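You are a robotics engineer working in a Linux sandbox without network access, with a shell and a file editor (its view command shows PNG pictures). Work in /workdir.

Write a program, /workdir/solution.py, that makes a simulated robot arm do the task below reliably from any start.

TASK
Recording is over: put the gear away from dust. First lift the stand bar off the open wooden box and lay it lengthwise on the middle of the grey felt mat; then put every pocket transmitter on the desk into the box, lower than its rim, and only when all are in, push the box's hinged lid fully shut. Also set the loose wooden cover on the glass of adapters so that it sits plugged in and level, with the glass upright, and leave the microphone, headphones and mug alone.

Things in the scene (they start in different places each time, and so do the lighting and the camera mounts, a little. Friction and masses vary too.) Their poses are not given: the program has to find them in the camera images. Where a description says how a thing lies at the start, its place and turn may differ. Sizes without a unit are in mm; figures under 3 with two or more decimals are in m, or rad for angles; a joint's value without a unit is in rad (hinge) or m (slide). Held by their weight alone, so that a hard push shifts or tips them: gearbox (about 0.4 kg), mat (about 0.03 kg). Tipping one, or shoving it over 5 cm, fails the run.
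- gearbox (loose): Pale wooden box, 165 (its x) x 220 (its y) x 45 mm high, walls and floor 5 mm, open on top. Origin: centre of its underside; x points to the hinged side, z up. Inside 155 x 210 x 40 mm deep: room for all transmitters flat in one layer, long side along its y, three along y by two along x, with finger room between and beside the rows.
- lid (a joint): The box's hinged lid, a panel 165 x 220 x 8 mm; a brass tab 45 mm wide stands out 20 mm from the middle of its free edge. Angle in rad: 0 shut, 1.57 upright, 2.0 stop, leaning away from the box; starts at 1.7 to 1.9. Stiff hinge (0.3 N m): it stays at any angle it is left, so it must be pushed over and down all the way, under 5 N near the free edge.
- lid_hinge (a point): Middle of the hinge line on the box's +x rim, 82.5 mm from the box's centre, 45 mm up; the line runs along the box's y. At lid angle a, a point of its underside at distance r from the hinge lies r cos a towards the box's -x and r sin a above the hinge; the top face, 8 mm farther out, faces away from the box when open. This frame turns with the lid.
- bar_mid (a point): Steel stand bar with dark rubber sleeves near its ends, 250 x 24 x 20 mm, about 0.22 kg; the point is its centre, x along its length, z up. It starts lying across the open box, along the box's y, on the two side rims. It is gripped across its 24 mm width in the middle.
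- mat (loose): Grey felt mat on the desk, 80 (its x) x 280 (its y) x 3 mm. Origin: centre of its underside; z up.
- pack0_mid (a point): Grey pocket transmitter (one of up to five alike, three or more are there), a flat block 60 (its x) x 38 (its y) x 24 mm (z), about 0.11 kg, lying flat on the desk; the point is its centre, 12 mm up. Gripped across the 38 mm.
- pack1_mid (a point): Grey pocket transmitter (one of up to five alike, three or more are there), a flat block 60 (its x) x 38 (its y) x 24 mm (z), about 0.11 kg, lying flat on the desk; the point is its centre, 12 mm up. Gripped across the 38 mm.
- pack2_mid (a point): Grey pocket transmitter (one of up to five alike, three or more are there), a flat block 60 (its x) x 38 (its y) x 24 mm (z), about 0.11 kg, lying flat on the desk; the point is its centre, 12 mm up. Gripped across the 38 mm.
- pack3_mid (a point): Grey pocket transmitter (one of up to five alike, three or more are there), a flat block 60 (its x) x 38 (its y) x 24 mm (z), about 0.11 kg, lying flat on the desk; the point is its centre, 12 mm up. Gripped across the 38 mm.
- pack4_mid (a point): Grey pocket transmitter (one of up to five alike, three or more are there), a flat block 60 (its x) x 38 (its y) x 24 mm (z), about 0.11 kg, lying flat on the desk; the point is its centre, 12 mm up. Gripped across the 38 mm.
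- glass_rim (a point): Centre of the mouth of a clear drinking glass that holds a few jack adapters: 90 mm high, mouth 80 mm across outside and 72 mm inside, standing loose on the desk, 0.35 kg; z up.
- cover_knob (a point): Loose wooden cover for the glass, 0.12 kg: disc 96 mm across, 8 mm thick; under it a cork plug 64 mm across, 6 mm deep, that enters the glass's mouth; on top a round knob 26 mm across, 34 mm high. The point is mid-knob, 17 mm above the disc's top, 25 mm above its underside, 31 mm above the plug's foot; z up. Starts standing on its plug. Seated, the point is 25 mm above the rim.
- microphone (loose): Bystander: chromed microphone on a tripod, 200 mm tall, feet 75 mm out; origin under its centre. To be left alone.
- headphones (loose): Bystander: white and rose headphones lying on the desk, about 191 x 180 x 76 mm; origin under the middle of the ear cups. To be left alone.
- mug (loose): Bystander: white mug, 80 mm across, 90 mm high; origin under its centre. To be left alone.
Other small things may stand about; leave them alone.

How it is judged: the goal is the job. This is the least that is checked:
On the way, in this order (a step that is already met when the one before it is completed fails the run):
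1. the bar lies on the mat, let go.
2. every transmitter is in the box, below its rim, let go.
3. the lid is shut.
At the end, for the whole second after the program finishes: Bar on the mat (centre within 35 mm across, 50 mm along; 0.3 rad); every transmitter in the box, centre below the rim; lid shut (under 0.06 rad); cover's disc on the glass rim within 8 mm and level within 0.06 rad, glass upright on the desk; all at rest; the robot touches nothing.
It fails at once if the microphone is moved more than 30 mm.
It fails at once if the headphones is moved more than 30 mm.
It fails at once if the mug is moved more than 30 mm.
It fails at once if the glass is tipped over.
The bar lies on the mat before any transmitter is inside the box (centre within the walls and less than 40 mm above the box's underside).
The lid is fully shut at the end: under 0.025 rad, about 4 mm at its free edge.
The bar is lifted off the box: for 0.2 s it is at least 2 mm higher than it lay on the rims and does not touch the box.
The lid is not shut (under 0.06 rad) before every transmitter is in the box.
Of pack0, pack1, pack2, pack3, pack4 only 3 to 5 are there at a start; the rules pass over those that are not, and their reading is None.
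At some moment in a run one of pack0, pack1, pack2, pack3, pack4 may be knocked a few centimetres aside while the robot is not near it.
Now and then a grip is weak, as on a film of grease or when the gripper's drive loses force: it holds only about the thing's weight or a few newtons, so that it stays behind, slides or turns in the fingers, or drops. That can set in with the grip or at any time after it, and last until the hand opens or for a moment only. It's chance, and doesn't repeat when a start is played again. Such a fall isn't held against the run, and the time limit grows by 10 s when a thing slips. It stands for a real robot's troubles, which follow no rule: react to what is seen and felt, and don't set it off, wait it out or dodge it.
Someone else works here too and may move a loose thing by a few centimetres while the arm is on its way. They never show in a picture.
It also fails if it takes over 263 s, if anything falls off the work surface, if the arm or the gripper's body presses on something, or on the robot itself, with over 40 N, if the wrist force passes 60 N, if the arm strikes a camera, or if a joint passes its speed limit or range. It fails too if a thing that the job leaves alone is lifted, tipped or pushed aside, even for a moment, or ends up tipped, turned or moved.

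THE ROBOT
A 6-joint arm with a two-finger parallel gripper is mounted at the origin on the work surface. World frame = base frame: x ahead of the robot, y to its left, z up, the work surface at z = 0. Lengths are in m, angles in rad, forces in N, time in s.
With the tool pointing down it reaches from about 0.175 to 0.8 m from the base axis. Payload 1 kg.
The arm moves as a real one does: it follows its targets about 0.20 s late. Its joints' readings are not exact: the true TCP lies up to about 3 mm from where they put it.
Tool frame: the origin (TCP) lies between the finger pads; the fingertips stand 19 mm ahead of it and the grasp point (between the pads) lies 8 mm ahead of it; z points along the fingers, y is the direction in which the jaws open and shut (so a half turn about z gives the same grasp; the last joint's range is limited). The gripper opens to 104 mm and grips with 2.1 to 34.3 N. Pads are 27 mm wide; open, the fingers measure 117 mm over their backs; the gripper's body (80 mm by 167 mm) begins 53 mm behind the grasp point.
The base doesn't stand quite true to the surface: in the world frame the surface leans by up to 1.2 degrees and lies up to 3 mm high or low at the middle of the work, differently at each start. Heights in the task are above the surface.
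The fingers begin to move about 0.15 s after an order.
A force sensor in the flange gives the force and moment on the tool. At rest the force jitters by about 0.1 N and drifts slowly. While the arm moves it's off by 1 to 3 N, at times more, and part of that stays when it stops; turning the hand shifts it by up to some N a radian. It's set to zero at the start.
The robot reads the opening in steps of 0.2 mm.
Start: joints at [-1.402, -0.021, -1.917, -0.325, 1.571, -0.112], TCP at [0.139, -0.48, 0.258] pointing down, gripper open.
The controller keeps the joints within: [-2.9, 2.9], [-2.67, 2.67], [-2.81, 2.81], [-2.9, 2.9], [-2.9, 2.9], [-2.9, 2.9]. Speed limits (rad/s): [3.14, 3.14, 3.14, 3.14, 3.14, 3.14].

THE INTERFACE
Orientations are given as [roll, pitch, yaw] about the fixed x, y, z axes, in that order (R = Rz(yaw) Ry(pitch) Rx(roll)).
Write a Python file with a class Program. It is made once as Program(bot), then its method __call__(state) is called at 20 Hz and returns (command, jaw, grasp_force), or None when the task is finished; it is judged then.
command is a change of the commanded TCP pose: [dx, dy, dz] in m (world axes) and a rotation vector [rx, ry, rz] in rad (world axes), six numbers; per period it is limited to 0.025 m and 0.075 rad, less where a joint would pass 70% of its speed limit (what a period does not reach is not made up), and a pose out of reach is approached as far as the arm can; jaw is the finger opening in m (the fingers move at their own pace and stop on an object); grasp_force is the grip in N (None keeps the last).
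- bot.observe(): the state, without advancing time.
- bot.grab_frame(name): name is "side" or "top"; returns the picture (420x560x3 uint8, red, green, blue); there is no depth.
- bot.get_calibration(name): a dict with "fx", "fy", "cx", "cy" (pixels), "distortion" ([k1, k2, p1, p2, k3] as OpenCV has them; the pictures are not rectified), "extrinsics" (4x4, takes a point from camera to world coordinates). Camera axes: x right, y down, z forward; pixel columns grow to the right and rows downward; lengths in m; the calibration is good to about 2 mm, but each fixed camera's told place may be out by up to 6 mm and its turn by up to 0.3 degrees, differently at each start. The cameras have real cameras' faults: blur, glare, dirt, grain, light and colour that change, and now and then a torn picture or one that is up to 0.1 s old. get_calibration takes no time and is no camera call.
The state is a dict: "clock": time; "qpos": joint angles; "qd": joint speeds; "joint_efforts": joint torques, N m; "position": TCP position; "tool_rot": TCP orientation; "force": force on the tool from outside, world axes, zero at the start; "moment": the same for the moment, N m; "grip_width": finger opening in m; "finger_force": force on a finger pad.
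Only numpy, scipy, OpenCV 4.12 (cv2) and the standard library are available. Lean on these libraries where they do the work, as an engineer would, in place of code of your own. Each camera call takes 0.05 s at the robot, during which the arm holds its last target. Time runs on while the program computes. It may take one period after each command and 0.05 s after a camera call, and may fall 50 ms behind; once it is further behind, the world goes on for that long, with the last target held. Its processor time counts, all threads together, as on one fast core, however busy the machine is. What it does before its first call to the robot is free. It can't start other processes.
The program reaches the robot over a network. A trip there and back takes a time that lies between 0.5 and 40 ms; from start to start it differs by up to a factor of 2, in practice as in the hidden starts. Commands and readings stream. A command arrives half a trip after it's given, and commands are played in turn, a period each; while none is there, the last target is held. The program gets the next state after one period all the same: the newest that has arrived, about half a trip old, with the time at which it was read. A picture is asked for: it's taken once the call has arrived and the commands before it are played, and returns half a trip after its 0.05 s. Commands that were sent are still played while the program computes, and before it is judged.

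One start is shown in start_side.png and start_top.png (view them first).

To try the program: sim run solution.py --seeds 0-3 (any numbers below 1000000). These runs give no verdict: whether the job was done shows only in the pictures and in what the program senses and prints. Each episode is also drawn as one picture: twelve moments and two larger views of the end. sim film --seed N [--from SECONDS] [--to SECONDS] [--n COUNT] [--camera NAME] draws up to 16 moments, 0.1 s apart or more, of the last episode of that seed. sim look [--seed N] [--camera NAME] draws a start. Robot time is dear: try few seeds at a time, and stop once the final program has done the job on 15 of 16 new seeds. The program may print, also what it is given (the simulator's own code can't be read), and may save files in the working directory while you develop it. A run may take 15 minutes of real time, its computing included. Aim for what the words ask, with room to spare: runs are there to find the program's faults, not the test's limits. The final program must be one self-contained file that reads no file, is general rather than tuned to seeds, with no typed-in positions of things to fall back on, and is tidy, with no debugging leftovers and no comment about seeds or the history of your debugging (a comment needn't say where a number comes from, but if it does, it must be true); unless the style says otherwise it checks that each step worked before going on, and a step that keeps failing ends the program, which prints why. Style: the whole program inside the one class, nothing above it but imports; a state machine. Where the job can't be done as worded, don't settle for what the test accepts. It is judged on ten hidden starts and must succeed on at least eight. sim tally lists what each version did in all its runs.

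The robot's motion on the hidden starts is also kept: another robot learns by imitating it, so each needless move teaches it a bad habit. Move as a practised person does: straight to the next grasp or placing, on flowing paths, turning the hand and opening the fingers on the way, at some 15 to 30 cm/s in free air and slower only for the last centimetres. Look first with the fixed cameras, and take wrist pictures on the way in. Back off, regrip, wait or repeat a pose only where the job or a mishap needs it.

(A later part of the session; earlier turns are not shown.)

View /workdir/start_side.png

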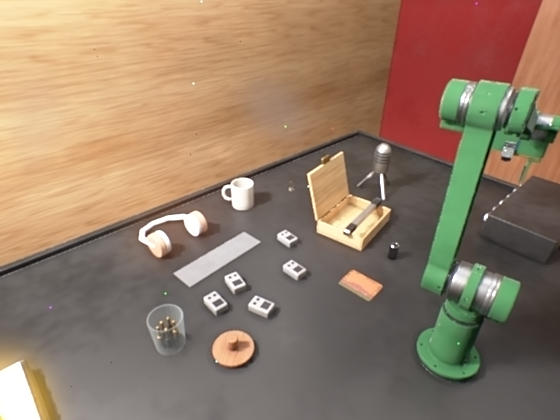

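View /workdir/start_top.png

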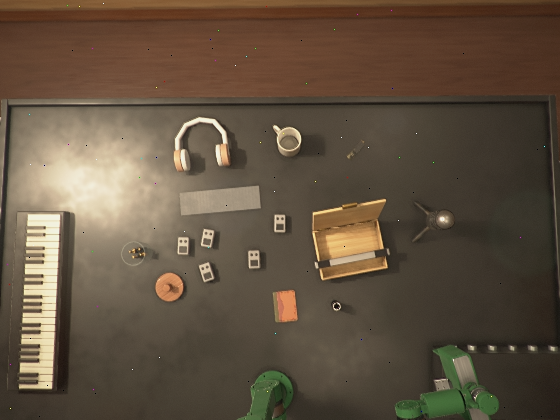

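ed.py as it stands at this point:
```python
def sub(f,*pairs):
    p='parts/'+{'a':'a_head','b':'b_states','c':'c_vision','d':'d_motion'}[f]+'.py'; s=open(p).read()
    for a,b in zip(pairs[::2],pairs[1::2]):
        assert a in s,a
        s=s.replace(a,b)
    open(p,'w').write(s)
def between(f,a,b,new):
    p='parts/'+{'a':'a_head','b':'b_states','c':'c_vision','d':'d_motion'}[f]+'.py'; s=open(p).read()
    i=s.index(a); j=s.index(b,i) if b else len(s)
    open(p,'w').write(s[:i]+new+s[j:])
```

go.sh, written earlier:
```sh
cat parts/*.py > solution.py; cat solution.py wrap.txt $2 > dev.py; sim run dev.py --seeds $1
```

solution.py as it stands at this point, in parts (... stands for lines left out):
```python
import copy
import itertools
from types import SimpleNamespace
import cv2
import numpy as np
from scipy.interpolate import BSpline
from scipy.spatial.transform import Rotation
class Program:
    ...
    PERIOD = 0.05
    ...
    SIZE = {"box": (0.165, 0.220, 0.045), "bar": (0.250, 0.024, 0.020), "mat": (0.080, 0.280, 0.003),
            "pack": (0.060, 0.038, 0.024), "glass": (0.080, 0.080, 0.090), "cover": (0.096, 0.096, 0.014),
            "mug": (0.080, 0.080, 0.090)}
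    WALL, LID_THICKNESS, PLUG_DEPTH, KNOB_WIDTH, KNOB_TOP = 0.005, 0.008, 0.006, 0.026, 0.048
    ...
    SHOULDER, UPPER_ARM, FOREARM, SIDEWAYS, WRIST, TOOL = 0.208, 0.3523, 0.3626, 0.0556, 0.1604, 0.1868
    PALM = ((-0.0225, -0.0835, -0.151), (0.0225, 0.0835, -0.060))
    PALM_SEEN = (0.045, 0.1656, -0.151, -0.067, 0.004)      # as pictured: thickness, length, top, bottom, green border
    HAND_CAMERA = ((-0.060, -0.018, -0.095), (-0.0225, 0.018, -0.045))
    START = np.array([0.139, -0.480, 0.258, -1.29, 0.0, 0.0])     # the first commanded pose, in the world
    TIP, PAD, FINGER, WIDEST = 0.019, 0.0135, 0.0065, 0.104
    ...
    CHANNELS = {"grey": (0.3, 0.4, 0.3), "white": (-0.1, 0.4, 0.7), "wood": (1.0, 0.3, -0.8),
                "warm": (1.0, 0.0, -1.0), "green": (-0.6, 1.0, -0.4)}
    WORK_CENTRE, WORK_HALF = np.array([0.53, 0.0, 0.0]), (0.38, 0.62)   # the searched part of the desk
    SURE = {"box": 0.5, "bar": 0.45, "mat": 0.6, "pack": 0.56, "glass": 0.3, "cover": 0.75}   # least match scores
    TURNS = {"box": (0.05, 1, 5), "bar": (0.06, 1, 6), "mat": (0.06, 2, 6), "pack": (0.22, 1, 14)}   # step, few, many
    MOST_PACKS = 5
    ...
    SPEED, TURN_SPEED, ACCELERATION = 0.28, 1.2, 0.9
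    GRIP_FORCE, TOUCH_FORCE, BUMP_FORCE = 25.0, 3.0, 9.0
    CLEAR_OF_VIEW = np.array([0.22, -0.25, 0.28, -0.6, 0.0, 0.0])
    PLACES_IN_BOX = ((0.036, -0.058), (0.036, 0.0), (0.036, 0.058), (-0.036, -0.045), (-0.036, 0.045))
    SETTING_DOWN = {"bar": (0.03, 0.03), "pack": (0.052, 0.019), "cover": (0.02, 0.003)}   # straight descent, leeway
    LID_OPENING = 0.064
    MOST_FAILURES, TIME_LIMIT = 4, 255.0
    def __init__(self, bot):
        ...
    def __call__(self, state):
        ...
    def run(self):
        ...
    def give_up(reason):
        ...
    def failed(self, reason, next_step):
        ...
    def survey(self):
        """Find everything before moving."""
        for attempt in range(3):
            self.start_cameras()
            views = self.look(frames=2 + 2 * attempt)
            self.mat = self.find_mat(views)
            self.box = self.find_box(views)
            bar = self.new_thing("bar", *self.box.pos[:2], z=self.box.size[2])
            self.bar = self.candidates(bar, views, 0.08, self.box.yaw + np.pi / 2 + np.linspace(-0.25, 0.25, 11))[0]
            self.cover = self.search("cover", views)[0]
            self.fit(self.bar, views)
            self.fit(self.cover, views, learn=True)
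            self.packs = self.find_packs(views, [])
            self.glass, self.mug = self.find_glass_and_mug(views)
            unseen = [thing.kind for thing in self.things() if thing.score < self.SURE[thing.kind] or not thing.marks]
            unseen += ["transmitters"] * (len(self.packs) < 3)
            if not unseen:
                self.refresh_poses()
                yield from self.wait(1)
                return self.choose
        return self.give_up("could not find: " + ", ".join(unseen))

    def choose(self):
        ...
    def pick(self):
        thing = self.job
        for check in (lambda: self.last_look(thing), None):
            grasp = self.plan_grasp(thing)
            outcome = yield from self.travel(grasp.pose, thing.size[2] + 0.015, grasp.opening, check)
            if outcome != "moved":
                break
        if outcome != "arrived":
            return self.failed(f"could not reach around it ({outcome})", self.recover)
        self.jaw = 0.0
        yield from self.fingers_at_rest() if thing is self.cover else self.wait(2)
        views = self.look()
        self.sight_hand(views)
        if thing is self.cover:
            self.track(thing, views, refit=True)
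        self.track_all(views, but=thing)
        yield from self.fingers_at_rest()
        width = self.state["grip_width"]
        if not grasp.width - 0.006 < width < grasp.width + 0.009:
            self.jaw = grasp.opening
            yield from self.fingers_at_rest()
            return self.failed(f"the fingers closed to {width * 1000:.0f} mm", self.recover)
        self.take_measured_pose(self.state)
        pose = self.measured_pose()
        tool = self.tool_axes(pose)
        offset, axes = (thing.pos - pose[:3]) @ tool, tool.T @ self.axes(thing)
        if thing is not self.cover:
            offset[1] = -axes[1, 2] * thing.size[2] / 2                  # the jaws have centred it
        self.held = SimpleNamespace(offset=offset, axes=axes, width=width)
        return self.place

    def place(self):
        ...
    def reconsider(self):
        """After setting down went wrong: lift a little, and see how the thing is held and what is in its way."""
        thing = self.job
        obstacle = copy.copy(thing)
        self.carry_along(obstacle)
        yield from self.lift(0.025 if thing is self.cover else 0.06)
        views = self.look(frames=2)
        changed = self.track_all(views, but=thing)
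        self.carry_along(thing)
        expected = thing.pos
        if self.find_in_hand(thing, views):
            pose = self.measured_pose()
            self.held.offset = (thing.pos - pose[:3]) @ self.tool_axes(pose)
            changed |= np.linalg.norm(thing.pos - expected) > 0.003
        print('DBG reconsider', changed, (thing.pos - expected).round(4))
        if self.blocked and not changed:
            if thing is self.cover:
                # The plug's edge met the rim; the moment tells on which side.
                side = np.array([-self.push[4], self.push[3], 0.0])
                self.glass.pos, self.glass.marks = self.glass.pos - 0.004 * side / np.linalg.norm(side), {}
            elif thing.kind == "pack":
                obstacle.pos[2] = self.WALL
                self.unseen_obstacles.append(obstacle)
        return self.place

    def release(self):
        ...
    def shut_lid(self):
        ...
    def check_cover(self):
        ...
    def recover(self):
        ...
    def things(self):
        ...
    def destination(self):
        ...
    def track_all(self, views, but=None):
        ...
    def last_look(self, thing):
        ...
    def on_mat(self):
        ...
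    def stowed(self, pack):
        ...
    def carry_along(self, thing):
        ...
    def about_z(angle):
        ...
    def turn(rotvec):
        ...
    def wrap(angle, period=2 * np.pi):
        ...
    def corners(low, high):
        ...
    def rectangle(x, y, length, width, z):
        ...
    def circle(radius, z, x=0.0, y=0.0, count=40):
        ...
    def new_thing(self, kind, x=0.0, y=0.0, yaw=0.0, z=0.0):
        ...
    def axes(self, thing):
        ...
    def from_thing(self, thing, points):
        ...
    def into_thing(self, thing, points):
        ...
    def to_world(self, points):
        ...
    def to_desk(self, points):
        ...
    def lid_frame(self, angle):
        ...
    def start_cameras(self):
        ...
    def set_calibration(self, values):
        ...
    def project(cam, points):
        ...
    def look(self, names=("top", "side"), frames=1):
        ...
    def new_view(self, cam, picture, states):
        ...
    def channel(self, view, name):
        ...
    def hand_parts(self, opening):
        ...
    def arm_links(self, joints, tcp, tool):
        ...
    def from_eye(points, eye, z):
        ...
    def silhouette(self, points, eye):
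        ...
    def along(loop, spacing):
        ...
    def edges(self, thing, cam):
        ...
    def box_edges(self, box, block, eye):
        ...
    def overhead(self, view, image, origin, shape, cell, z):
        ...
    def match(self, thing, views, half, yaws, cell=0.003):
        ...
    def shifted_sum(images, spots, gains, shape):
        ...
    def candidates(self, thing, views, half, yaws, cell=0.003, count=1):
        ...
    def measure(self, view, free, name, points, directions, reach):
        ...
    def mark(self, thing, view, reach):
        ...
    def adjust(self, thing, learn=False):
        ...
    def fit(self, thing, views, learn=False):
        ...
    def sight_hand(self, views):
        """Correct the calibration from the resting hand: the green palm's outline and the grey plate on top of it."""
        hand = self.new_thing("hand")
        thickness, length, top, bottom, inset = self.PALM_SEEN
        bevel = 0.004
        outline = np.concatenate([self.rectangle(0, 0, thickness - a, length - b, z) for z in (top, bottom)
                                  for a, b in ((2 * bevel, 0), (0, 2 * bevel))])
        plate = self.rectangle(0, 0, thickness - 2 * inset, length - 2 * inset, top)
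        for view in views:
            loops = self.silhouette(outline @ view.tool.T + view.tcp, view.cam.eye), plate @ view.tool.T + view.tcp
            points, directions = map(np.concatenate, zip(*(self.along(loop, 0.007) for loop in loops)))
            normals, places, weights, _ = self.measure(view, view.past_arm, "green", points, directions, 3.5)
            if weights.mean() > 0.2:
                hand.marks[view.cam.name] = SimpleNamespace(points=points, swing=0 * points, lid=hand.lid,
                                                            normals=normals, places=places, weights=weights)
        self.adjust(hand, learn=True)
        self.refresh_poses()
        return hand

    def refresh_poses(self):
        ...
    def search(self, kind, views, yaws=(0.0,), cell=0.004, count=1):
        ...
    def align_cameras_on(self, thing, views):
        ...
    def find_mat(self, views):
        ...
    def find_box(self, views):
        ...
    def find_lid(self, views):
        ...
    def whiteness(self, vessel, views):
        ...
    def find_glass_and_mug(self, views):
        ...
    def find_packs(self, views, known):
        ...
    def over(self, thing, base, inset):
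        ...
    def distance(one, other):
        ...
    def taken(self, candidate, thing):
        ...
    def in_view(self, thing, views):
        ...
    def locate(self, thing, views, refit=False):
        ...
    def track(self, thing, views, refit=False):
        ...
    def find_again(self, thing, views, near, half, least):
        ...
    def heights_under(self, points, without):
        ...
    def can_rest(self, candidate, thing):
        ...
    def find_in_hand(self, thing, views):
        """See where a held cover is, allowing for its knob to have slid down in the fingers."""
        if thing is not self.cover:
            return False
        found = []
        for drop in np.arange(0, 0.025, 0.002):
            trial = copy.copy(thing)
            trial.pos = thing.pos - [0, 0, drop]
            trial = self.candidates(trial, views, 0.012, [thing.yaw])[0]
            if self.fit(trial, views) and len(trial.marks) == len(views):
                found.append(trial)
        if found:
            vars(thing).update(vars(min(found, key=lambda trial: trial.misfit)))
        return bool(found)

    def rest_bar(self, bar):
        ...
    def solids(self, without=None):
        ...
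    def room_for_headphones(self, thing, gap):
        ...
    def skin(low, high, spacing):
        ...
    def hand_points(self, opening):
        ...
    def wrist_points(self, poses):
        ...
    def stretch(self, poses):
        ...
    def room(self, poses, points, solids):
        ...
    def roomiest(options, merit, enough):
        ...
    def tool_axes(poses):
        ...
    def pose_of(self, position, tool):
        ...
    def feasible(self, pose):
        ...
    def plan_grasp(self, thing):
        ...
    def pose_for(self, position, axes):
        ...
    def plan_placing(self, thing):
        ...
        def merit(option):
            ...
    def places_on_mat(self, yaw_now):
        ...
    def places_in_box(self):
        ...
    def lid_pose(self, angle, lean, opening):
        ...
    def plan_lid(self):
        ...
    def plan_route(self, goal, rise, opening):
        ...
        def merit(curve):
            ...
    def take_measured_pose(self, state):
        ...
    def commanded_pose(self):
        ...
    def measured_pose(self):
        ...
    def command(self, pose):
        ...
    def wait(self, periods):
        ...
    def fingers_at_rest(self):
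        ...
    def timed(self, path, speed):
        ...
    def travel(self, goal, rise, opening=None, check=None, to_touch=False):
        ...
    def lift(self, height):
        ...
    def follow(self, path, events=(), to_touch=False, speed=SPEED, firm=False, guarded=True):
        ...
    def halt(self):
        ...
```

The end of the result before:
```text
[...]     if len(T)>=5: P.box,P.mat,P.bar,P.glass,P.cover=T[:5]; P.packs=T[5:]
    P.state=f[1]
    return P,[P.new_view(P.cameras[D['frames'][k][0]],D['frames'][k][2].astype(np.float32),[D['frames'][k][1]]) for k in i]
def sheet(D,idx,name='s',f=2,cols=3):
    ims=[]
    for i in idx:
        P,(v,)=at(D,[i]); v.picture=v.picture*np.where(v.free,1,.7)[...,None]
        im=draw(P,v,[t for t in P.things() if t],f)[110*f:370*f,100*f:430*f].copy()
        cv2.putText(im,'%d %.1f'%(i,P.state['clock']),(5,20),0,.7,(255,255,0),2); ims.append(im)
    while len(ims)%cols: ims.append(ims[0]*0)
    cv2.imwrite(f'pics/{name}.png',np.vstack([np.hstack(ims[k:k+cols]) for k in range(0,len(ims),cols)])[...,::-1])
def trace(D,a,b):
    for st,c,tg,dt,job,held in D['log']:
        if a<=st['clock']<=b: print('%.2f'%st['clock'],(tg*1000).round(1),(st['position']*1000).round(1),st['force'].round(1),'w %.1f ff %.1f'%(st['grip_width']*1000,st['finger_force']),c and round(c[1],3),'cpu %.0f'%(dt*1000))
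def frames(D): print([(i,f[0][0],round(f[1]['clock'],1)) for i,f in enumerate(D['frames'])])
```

```bash
cd /workdir && sed -n 265,345p parts/c_vision.py; sim tally
```

```text
        total = np.zeros((height, width), np.float32)
        for (x, y), spot_gains in zip(spots.astype(int).tolist(), gains.tolist()):
            for image, gain in zip(images, spot_gains):
                cv2.scaleAdd(image[y:y + height, x:x + width], gain, total, total)
        return total

    def candidates(self, thing, views, half, yaws, cell=0.003, count=1):
        """The best separate places of `match`, as copies of the thing."""
        scores = self.match(thing, views, half, yaws, cell)
        best, found = scores.max(0), []
        for _ in range(count):
            _, score, _, (column, row) = cv2.minMaxLoc(best)
            other = copy.copy(thing)
            other.pos = thing.pos + cell * np.array([column - best.shape[1] // 2, row - best.shape[0] // 2, 0])
            other.yaw, other.score, other.marks = yaws[scores[:, row, column].argmax()], score, {}
            found.append(other)
            cv2.circle(best, (column, row), int(0.045 / cell), -1.0, -1)
        return found

    def measure(self, view, free, name, points, directions, reach):
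        """Nearest bright-to-dark step across each edge point: its normal, place along the normal and weight."""
        pixels, jacobian = self.project(view.cam, points)
        ahead = np.einsum("nij,nj->ni", jacobian, directions)
        ahead /= np.linalg.norm(ahead, axis=1)[:, None]
        normals = ahead[:, ::-1] * [-1, 1]
        offsets = np.arange(-reach - 1, reach + 1.1, 0.5)
        line = pixels[:, None] + offsets[:, None] * normals[:, None]
        image = self.channel(view, name)
        profile = sum(cv2.remap(image, (line + k * ahead[:, None]).astype(np.float32), None, cv2.INTER_CUBIC)
                      for k in (-0.7, 0.7)) / 2
        slope, offsets = profile[:, :-2] - profile[:, 2:], offsets[1:-1]
        peaks = (slope[:, 1:-1] >= slope[:, :-2]) & (slope[:, 1:-1] > slope[:, 2:])
        best = (peaks * slope[:, 1:-1] / (1 + (offsets[1:-1] / reach) ** 2)).argmax(1) + 1
        rows = np.arange(len(points))
        before, peak, after = (slope[rows, best + k] for k in (-1, 0, 1))
        shift = offsets[best] + np.clip(0.25 * (after - before) / np.maximum(2 * peak - before - after, 1e-6), -0.3, 0.3)
        visible = cv2.remap(free, line.astype(np.float32), None, cv2.INTER_NEAREST).min(1) > 0
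        weight = visible * peaks[rows, best - 1] * np.clip((peak - 1) / 4, 0, 1)
        return normals, (pixels * normals).sum(1) + shift, weight, visible

    def mark(self, thing, view, reach):
        parts = []
        hinge = self.lid_frame(0)[0]
        for name, points, directions, on_lid in self.edges(thing, view.cam):
            found = self.measure(view, view.free, name, self.to_world(self.from_thing(thing, points)),
                                 directions @ (self.desk_axes @ self.axes(thing)).T, reach)
            parts.append((points, np.cross([0, 1, 0], points - hinge) * on_lid, *found))
        points, swing, normals, places, weights, visible = map(np.concatenate, zip(*parts))
        return SimpleNamespace(points=points, swing=swing, lid=thing.lid, normals=normals, places=places,
                               weights=weights, visible=visible.mean())

    def adjust(self, thing, learn=False):
        """Robust least squares of a thing's pose, together with the calibration, on its marks.

        Unknowns: calibration (15), x, y, yaw, lid angle, z, and per camera a small common shift
        and widening of the edges.  With `learn` the calibration's change is kept."""
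        is_hand = thing.kind == "hand"
        own_spread = [0.001, 0.001, 1e-5, 1e-5, 0.001] if is_hand else [0.05, 0.05, 0.5, 0.5, 1e-5]
        prior = np.diag(np.r_[np.zeros(15), np.r_[own_spread, [0.25, 0.25, 0.5] * 2] ** -2.0])
        prior[:15, :15] = self.information
        rows, errors, weights = [], [], []
        for name, marks in thing.marks.items():
            cam = self.cameras[name]
            local = marks.points + marks.swing * (thing.lid - marks.lid)
            points = local if is_hand else self.to_world(self.from_thing(thing, local))
            pixels, jacobian = self.project(cam, points)
            pull = np.einsum("ni,nij->nj", marks.normals, jacobian)
            block = np.zeros((len(points), 26))
            block[:, cam.column:cam.column + 6] = -np.c_[pull, np.cross(points - cam.eye, pull)]
            block[:, [15, 16, 19]] = pull
            if not is_hand:
                block[:, 12:15] = np.c_[pull[:, 2], np.cross(points - self.desk_centre, pull)[:, :2]]
                block[:, 17] = np.cross(points - self.to_world(thing.pos), pull)[:, 2]
                block[:, 18] = (marks.swing @ self.axes(thing).T * pull).sum(1)
            block[:, 20 + cam.column // 2:23 + cam.column // 2] = np.c_[marks.normals, np.ones(len(points))]
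            rows.append(block)
            errors.append(marks.places - (pixels * marks.normals).sum(1))
            weights.append(marks.weights)
        if not rows:
            return
        rows, errors, weights = map(np.concatenate, (rows, errors, weights))
version 1, grab.py: 2 runs, on seeds 0-1; peak wrist force 0 N, highest fall 0 mm, largest shift of a thing to be left alone 0 mm
version 2, grab.py: 22 runs, on seeds 2-23; peak wrist force 0 N, highest fall 0 mm, largest shift of a thing to be left alone 0 mm
version 3, probe.py: 1 runs, on seeds 3; peak wrist force 1 N, highest fall 0 mm, largest shift of a thing to be left alone 0 mm
version 4, dev.py: 1 runs, on seeds 3; peak wrist force 3 N, highest fall 0 mm, largest shift of a thing to be left alone 0 mm
version 5, dev.py: 1 runs, on seeds 3; peak wrist force 35 N, highest fall 0 mm, largest shift of a thing to be left alone 52 mm
version 6, dev.py: 2 runs, on seeds 3-4; peak wrist force 10 N, highest fall 0 mm, largest shift of a thing to be left alone 0 mm
version 7, dev.py: 4 runs, on seeds 5-8; peak wrist force 10 N, highest fall 0 mm, largest shift of a thing to be left alone 0 mm
version 8, grab.py: 24 runs, on seeds 100-123; peak wrist force 0 N, highest fall 0 mm, largest shift of a thing to be left alone 0 mm
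version 9, dev.py: 4 runs, on seeds 9-12; peak wrist force 10 N, highest fall 81 mm, largest shift of a thing to be left alone 0 mm
The program as it stands hasn't run.
```

```bash
cd /workdir && cat > e.py <<'E'
from ed import *
sub('b','''        yield from self.fingers_at_rest() if thing is self.cover else self.wait(2)
''','''        yield from self.wait(2)
''','''        if thing is self.cover:
            self.track(thing, views, refit=True)
        self.track_all''','''        self.track_all''','''        if thing is not self.cover:
            offset[1] = -axes[1, 2] * thing.size[2] / 2                  # the jaws have centred it
''','''        offset[1] = -axes[1, 2] * thing.size[2] / 2                      # the jaws have centred it
''','''                side = np.array([-self.push[4], self.push[3], 0.0])
''','''                moment = self.push[3:] + np.cross([0, 0, self.SENSOR_TO_PLUG], self.push[:3])
                side = np.cross([0, 0, 1.0], moment)
                print('DBG side', side / self.push[2])
''')
sub('a','''    TIP, PAD,''','''    SENSOR_TO_PLUG = 0.2
    TIP, PAD,''')
sub('c','''        self.refresh_poses()
        return hand
''','''        self.refresh_poses()
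''')
E
python3 e.py
cat > inj2.txt <<'E'

class Program(Program):
    def place(s):
        if s.job is s.cover and not hasattr(s,'bad'):
            a=abs(s.cal['top']['extrinsics'][0,3])*1e7%6.28
            s.bad=0.0065*np.array([np.cos(a),np.sin(a),0]); s.glass.pos=s.glass.pos+s.bad; s.glass.marks={}; print('BAD',s.bad.round(4))
            s.locate0=s.locate
            s.locate=lambda t,v,r=False: ('same',None) if t is s.glass else s.locate0(t,v,r)
        return (yield from Base.place(s))
E
sed -e 's/^PLANS=.*/PLANS=[[("bar",12),("pack",25)],[("bar",24),("pack",3),("pack",16)],[("pack",20),("pack",33)]]/' inj.txt > inj3.txt; cat inj2.txt >> inj3.txt
sh go.sh 13-16 inj3.txt
```

```text
seed 13: ran (67.78 s, 3.51 s of it while the program computed)
  peaks (forces smoothed over 0.04 s; joint_speed as a share of its limit): {'wrist_N': 10.19, 'joint_speed': 0.52}; upsets: ['mat was moved 32 mm at 9.1 s', 'pack0 knocked at 51.1 s']
  printed:
    plan [('bar', 12), ('pack', 25)]
    INJECT 4.2 ('bar', 12)
    4.7 s, bar: it slipped out of the fingers
    DBG again 0.68 True (0.25, 0.024, 0.02) [ 0.474 -0.226  0.042] 1.49 -0.27
    DBG look 9.8 mat moved
    DBG placed bar contact 0.2 [-1.39  0.72  6.56 -0.01  0.15  0.01]
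    INJECT 16.0 ('pack', 25)
    16.6 s, pack: it slipped out of the fingers
    DBG again 0.63 False (0.06, 0.038, 0.024) [ 0.509 -0.36   0.005] 2.36 0.0
    DBG again 0.7 True (0.06, 0.038, 0.024) [ 0.509 -0.376  0.005] -0.13 0.0
    DBG placed pack contact -1.1 [-2.3   1.97  7.74  0.41  0.6   0.01]
    DBG placed pack contact -1.6 [-2.27  0.76  8.57  0.48  0.45  0.02]
    DBG placed pack contact -1.4 [-2.09  1.44  7.46  0.36  0.48 -0.  ]
    DBG plan pack [0.506, -0.327, 0.031, -0.093, 0.0, 0.001] 1.5
    DBG placed pack contact -2.3 [-1.4   0.88  4.13  0.24  0.31  0.01]
    DBG pinch 0.007821
    DBG lid contact -0.4
    BAD [0.0017 0.0063 0.    ]
    DBG placed cover contact 5.3 [-1.06 -0.83  7.47 -0.08  0.22  0.03]
    62.2 s, cover: setting down ended 5 mm high (contact)
    DBG reconsider False [0. 0. 0.]
    DBG side [-0.0013511   0.01203238  0.        ]
    DBG placed cover contact -0.5 [-1.32 -0.61  5.01 -0.22  0.29 -0.01]
    DBG cover moved [0.0018 0.0011 0.084 ]
    Done after 66.1 s with 5 transmitters in the box.
    log 5526
seed 14: ran (60.82 s, 3.0 s of it while the program computed)
  peaks (forces smoothed over 0.04 s; joint_speed as a share of its limit): {'wrist_N': 9.28, 'joint_speed': 0.46}; upsets: ['pack3 knocked at 51.4 s']
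  printed:
    plan [('bar', 24), ('pack', 3), ('pack', 16)]
    DBG look 2.9 bar same
    INJECT 5.4 ('bar', 24)
    5.9 s, bar: it slipped out of the fingers
    DBG again 0.58 True (0.25, 0.024, 0.02) [0.551 0.118 0.   ] 1.77 -0.0
    DBG placed bar contact -4.3 [-1.21 -1.04  3.91  0.11  0.01  0.02]
    11.5 s, bar: it does not lie on the mat
    DBG again 0.64 True (0.25, 0.024, 0.02) [0.631 0.156 0.   ] 1.45 -0.0
    DBG look 19.3 bar same
    DBG placed bar contact -2.9 [-1.13 -0.53  4.56 -0.07  0.09 -0.03]
    INJECT 26.1 ('pack', 3)
    26.6 s, pack: it slipped out of the fingers
    DBG look 27.9 pack same
    INJECT 30.0 ('pack', 16)
    30.6 s, pack: it slipped out of the fingers
    DBG again 0.76 True (0.06, 0.038, 0.024) [ 0.596 -0.123  0.005] 0.26 0.0
    38.3 s, pack: it slipped out of the fingers
    DBG placed pack contact -1.8 [-0.76  1.44  3.24  0.12  0.17  0.02]
    DBG placed pack contact -2.2 [-2.72  1.29  9.33  0.36  0.71 -0.  ]
    DBG all 53.4 [('pack', 'moved', [0.522, -0.199, 0.005])]
    DBG placed pack contact 2.3 [-3.580e+00  1.380e+00  1.109e+01  3.500e-01  1.000e+00 -1.000e-02]
    DBG plan pack [0.567, -0.184, 0.031, 0.147, 0.0, -0.0] -6.8
    Stopped: there is no room left in the box
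    log 3159
seed 15: ran (48.33 s, 2.98 s of it while the program computed)
  peaks (forces smoothed over 0.04 s; joint_speed as a share of its limit): {'wrist_N': 10.11, 'joint_speed': 0.56}; upsets: ['pack3 knocked at 32.9 s']
  printed:
    plan [('pack', 20), ('pack', 33)]
    DBG placed bar contact 1.0 [-1.4  -0.44  5.68 -0.04  0.06 -0.01]
    INJECT 11.1 ('pack', 20)
    11.6 s, pack: it slipped out of the fingers
    DBG again 0.57 False (0.06, 0.024, 0.038) [ 0.445 -0.349  0.   ] -0.13 0.0
    DBG again 0.59 True (0.06, 0.038, 0.024) [ 0.47  -0.159  0.005] 6.15 0.0
    INJECT 21.1 ('pack', 33)
    21.7 s, pack: it slipped out of the fingers
    DBG again 0.69 True (0.06, 0.038, 0.024) [ 0.434 -0.289  0.005] 0.0 0.0
    DBG placed pack contact 19.7 [-1.15  0.05  4.23  0.02  0.06 -0.01]
    29.4 s, pack: setting down ended 20 mm high (contact)
    DBG reconsider False [0. 0. 0.]
    DBG placed pack contact 14.5 [-0.95  0.94  7.09  0.11 -0.04  0.03]
    DBG all 31.8 [('pack', 'moved', [0.434, -0.292, 0.005])]
    DBG pinch 0.007821
    DBG lid contact -2.5
    BAD [ 0.0057 -0.0032  0.    ]
    DBG placed cover contact 6.2 [-1.13 -0.39  8.62 -0.28  0.09 -0.02]
    42.9 s, cover: setting down ended 6 mm high (contact)
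    DBG reconsider False [0.0006 0.0007 0.    ]
    DBG side [ 0.01544299 -0.02405199  0.        ]
    DBG placed cover contact 0.5 [-1.22 -1.13  6.36 -0.29  0.27 -0.01]
    DBG cover moved [0.0016 0.0008 0.084 ]
    Done after 46.7 s with 3 transmitters in the box.
    log 4106
seed 16: ran (56.14 s, 2.12 s of it while the program computed)
  peaks (forces smoothed over 0.04 s; joint_speed as a share of its limit): {'wrist_N': 9.18, 'joint_speed': 0.53}; upsets: ['mat was moved 20 mm at 9.6 s']
  printed:
    plan [('bar', 12), ('pack', 25)]
    DBG look 2.5 bar same
    INJECT 4.4 ('bar', 12)
    4.9 s, bar: it slipped out of the fingers
    DBG again 0.7 True (0.25, 0.024, 0.02) [ 0.538 -0.27   0.04 ] 1.61 -0.27
    DBG look 10.3 mat moved
    DBG placed bar contact 4.8 [ 0.05 -0.37  4.42 -0.03  0.01 -0.02]
    INJECT 16.1 ('pack', 25)
    16.6 s, pack: it slipped out of the fingers
    DBG again 0.86 True (0.06, 0.038, 0.024) [ 0.551 -0.046  0.   ] 6.02 0.0
    DBG placed pack contact -1.8 [-1.35  1.08  5.89  0.31  0.35 -0.  ]
    DBG placed pack contact -2.7 [-1.    1.07  5.8   0.25  0.33  0.01]
    DBG placed pack contact -2.3 [-0.42  0.33  3.21  0.14  0.18  0.  ]
    DBG all 36.6 [('pack', 'moved', [0.573, -0.406, 0.005])]
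    DBG pinch 0.008058
    DBG lid contact -1.8
    BAD [0.0053 0.0037 0.    ]
    DBG placed cover contact 5.3 [-1.76 -0.41  6.35  0.02  0.19  0.01]
    48.9 s, cover: setting down ended 5 mm high (contact)
    DBG all 49.6 [('box', 'moved', [0.548, -0.351, 0.0])]
    DBG reconsider True [0. 0. 0.]
    DBG placed cover contact 5.4 [-0.64 -0.34  4.4  -0.04  0.08  0.  ]
    50.7 s, cover: setting down ended 5 mm high (contact)
    DBG reconsider False [0. 0. 0.]
    DBG side [ 0.00976518  0.00555443 -0.        ]
    DBG placed cover contact -0.4 [-1.33 -1.32  5.31 -0.25  0.28 -0.02]
    DBG cover moved [0.0005 0.001  0.084 ]
    Done after 54.5 s with 3 transmitters in the box.
    log 1736
seed 13 drawn, picture: /workdir/pics/film_65_13.png
seed 14 drawn, picture: /workdir/pics/film_65_14.png
seed 15 drawn, picture: /workdir/pics/film_65_15.png
seed 16 drawn, picture: /workdir/pics/film_65_16.png
4 run
```

View /workdir/pics/film_65_14.png

View /workdir/pics/film_65_15.png

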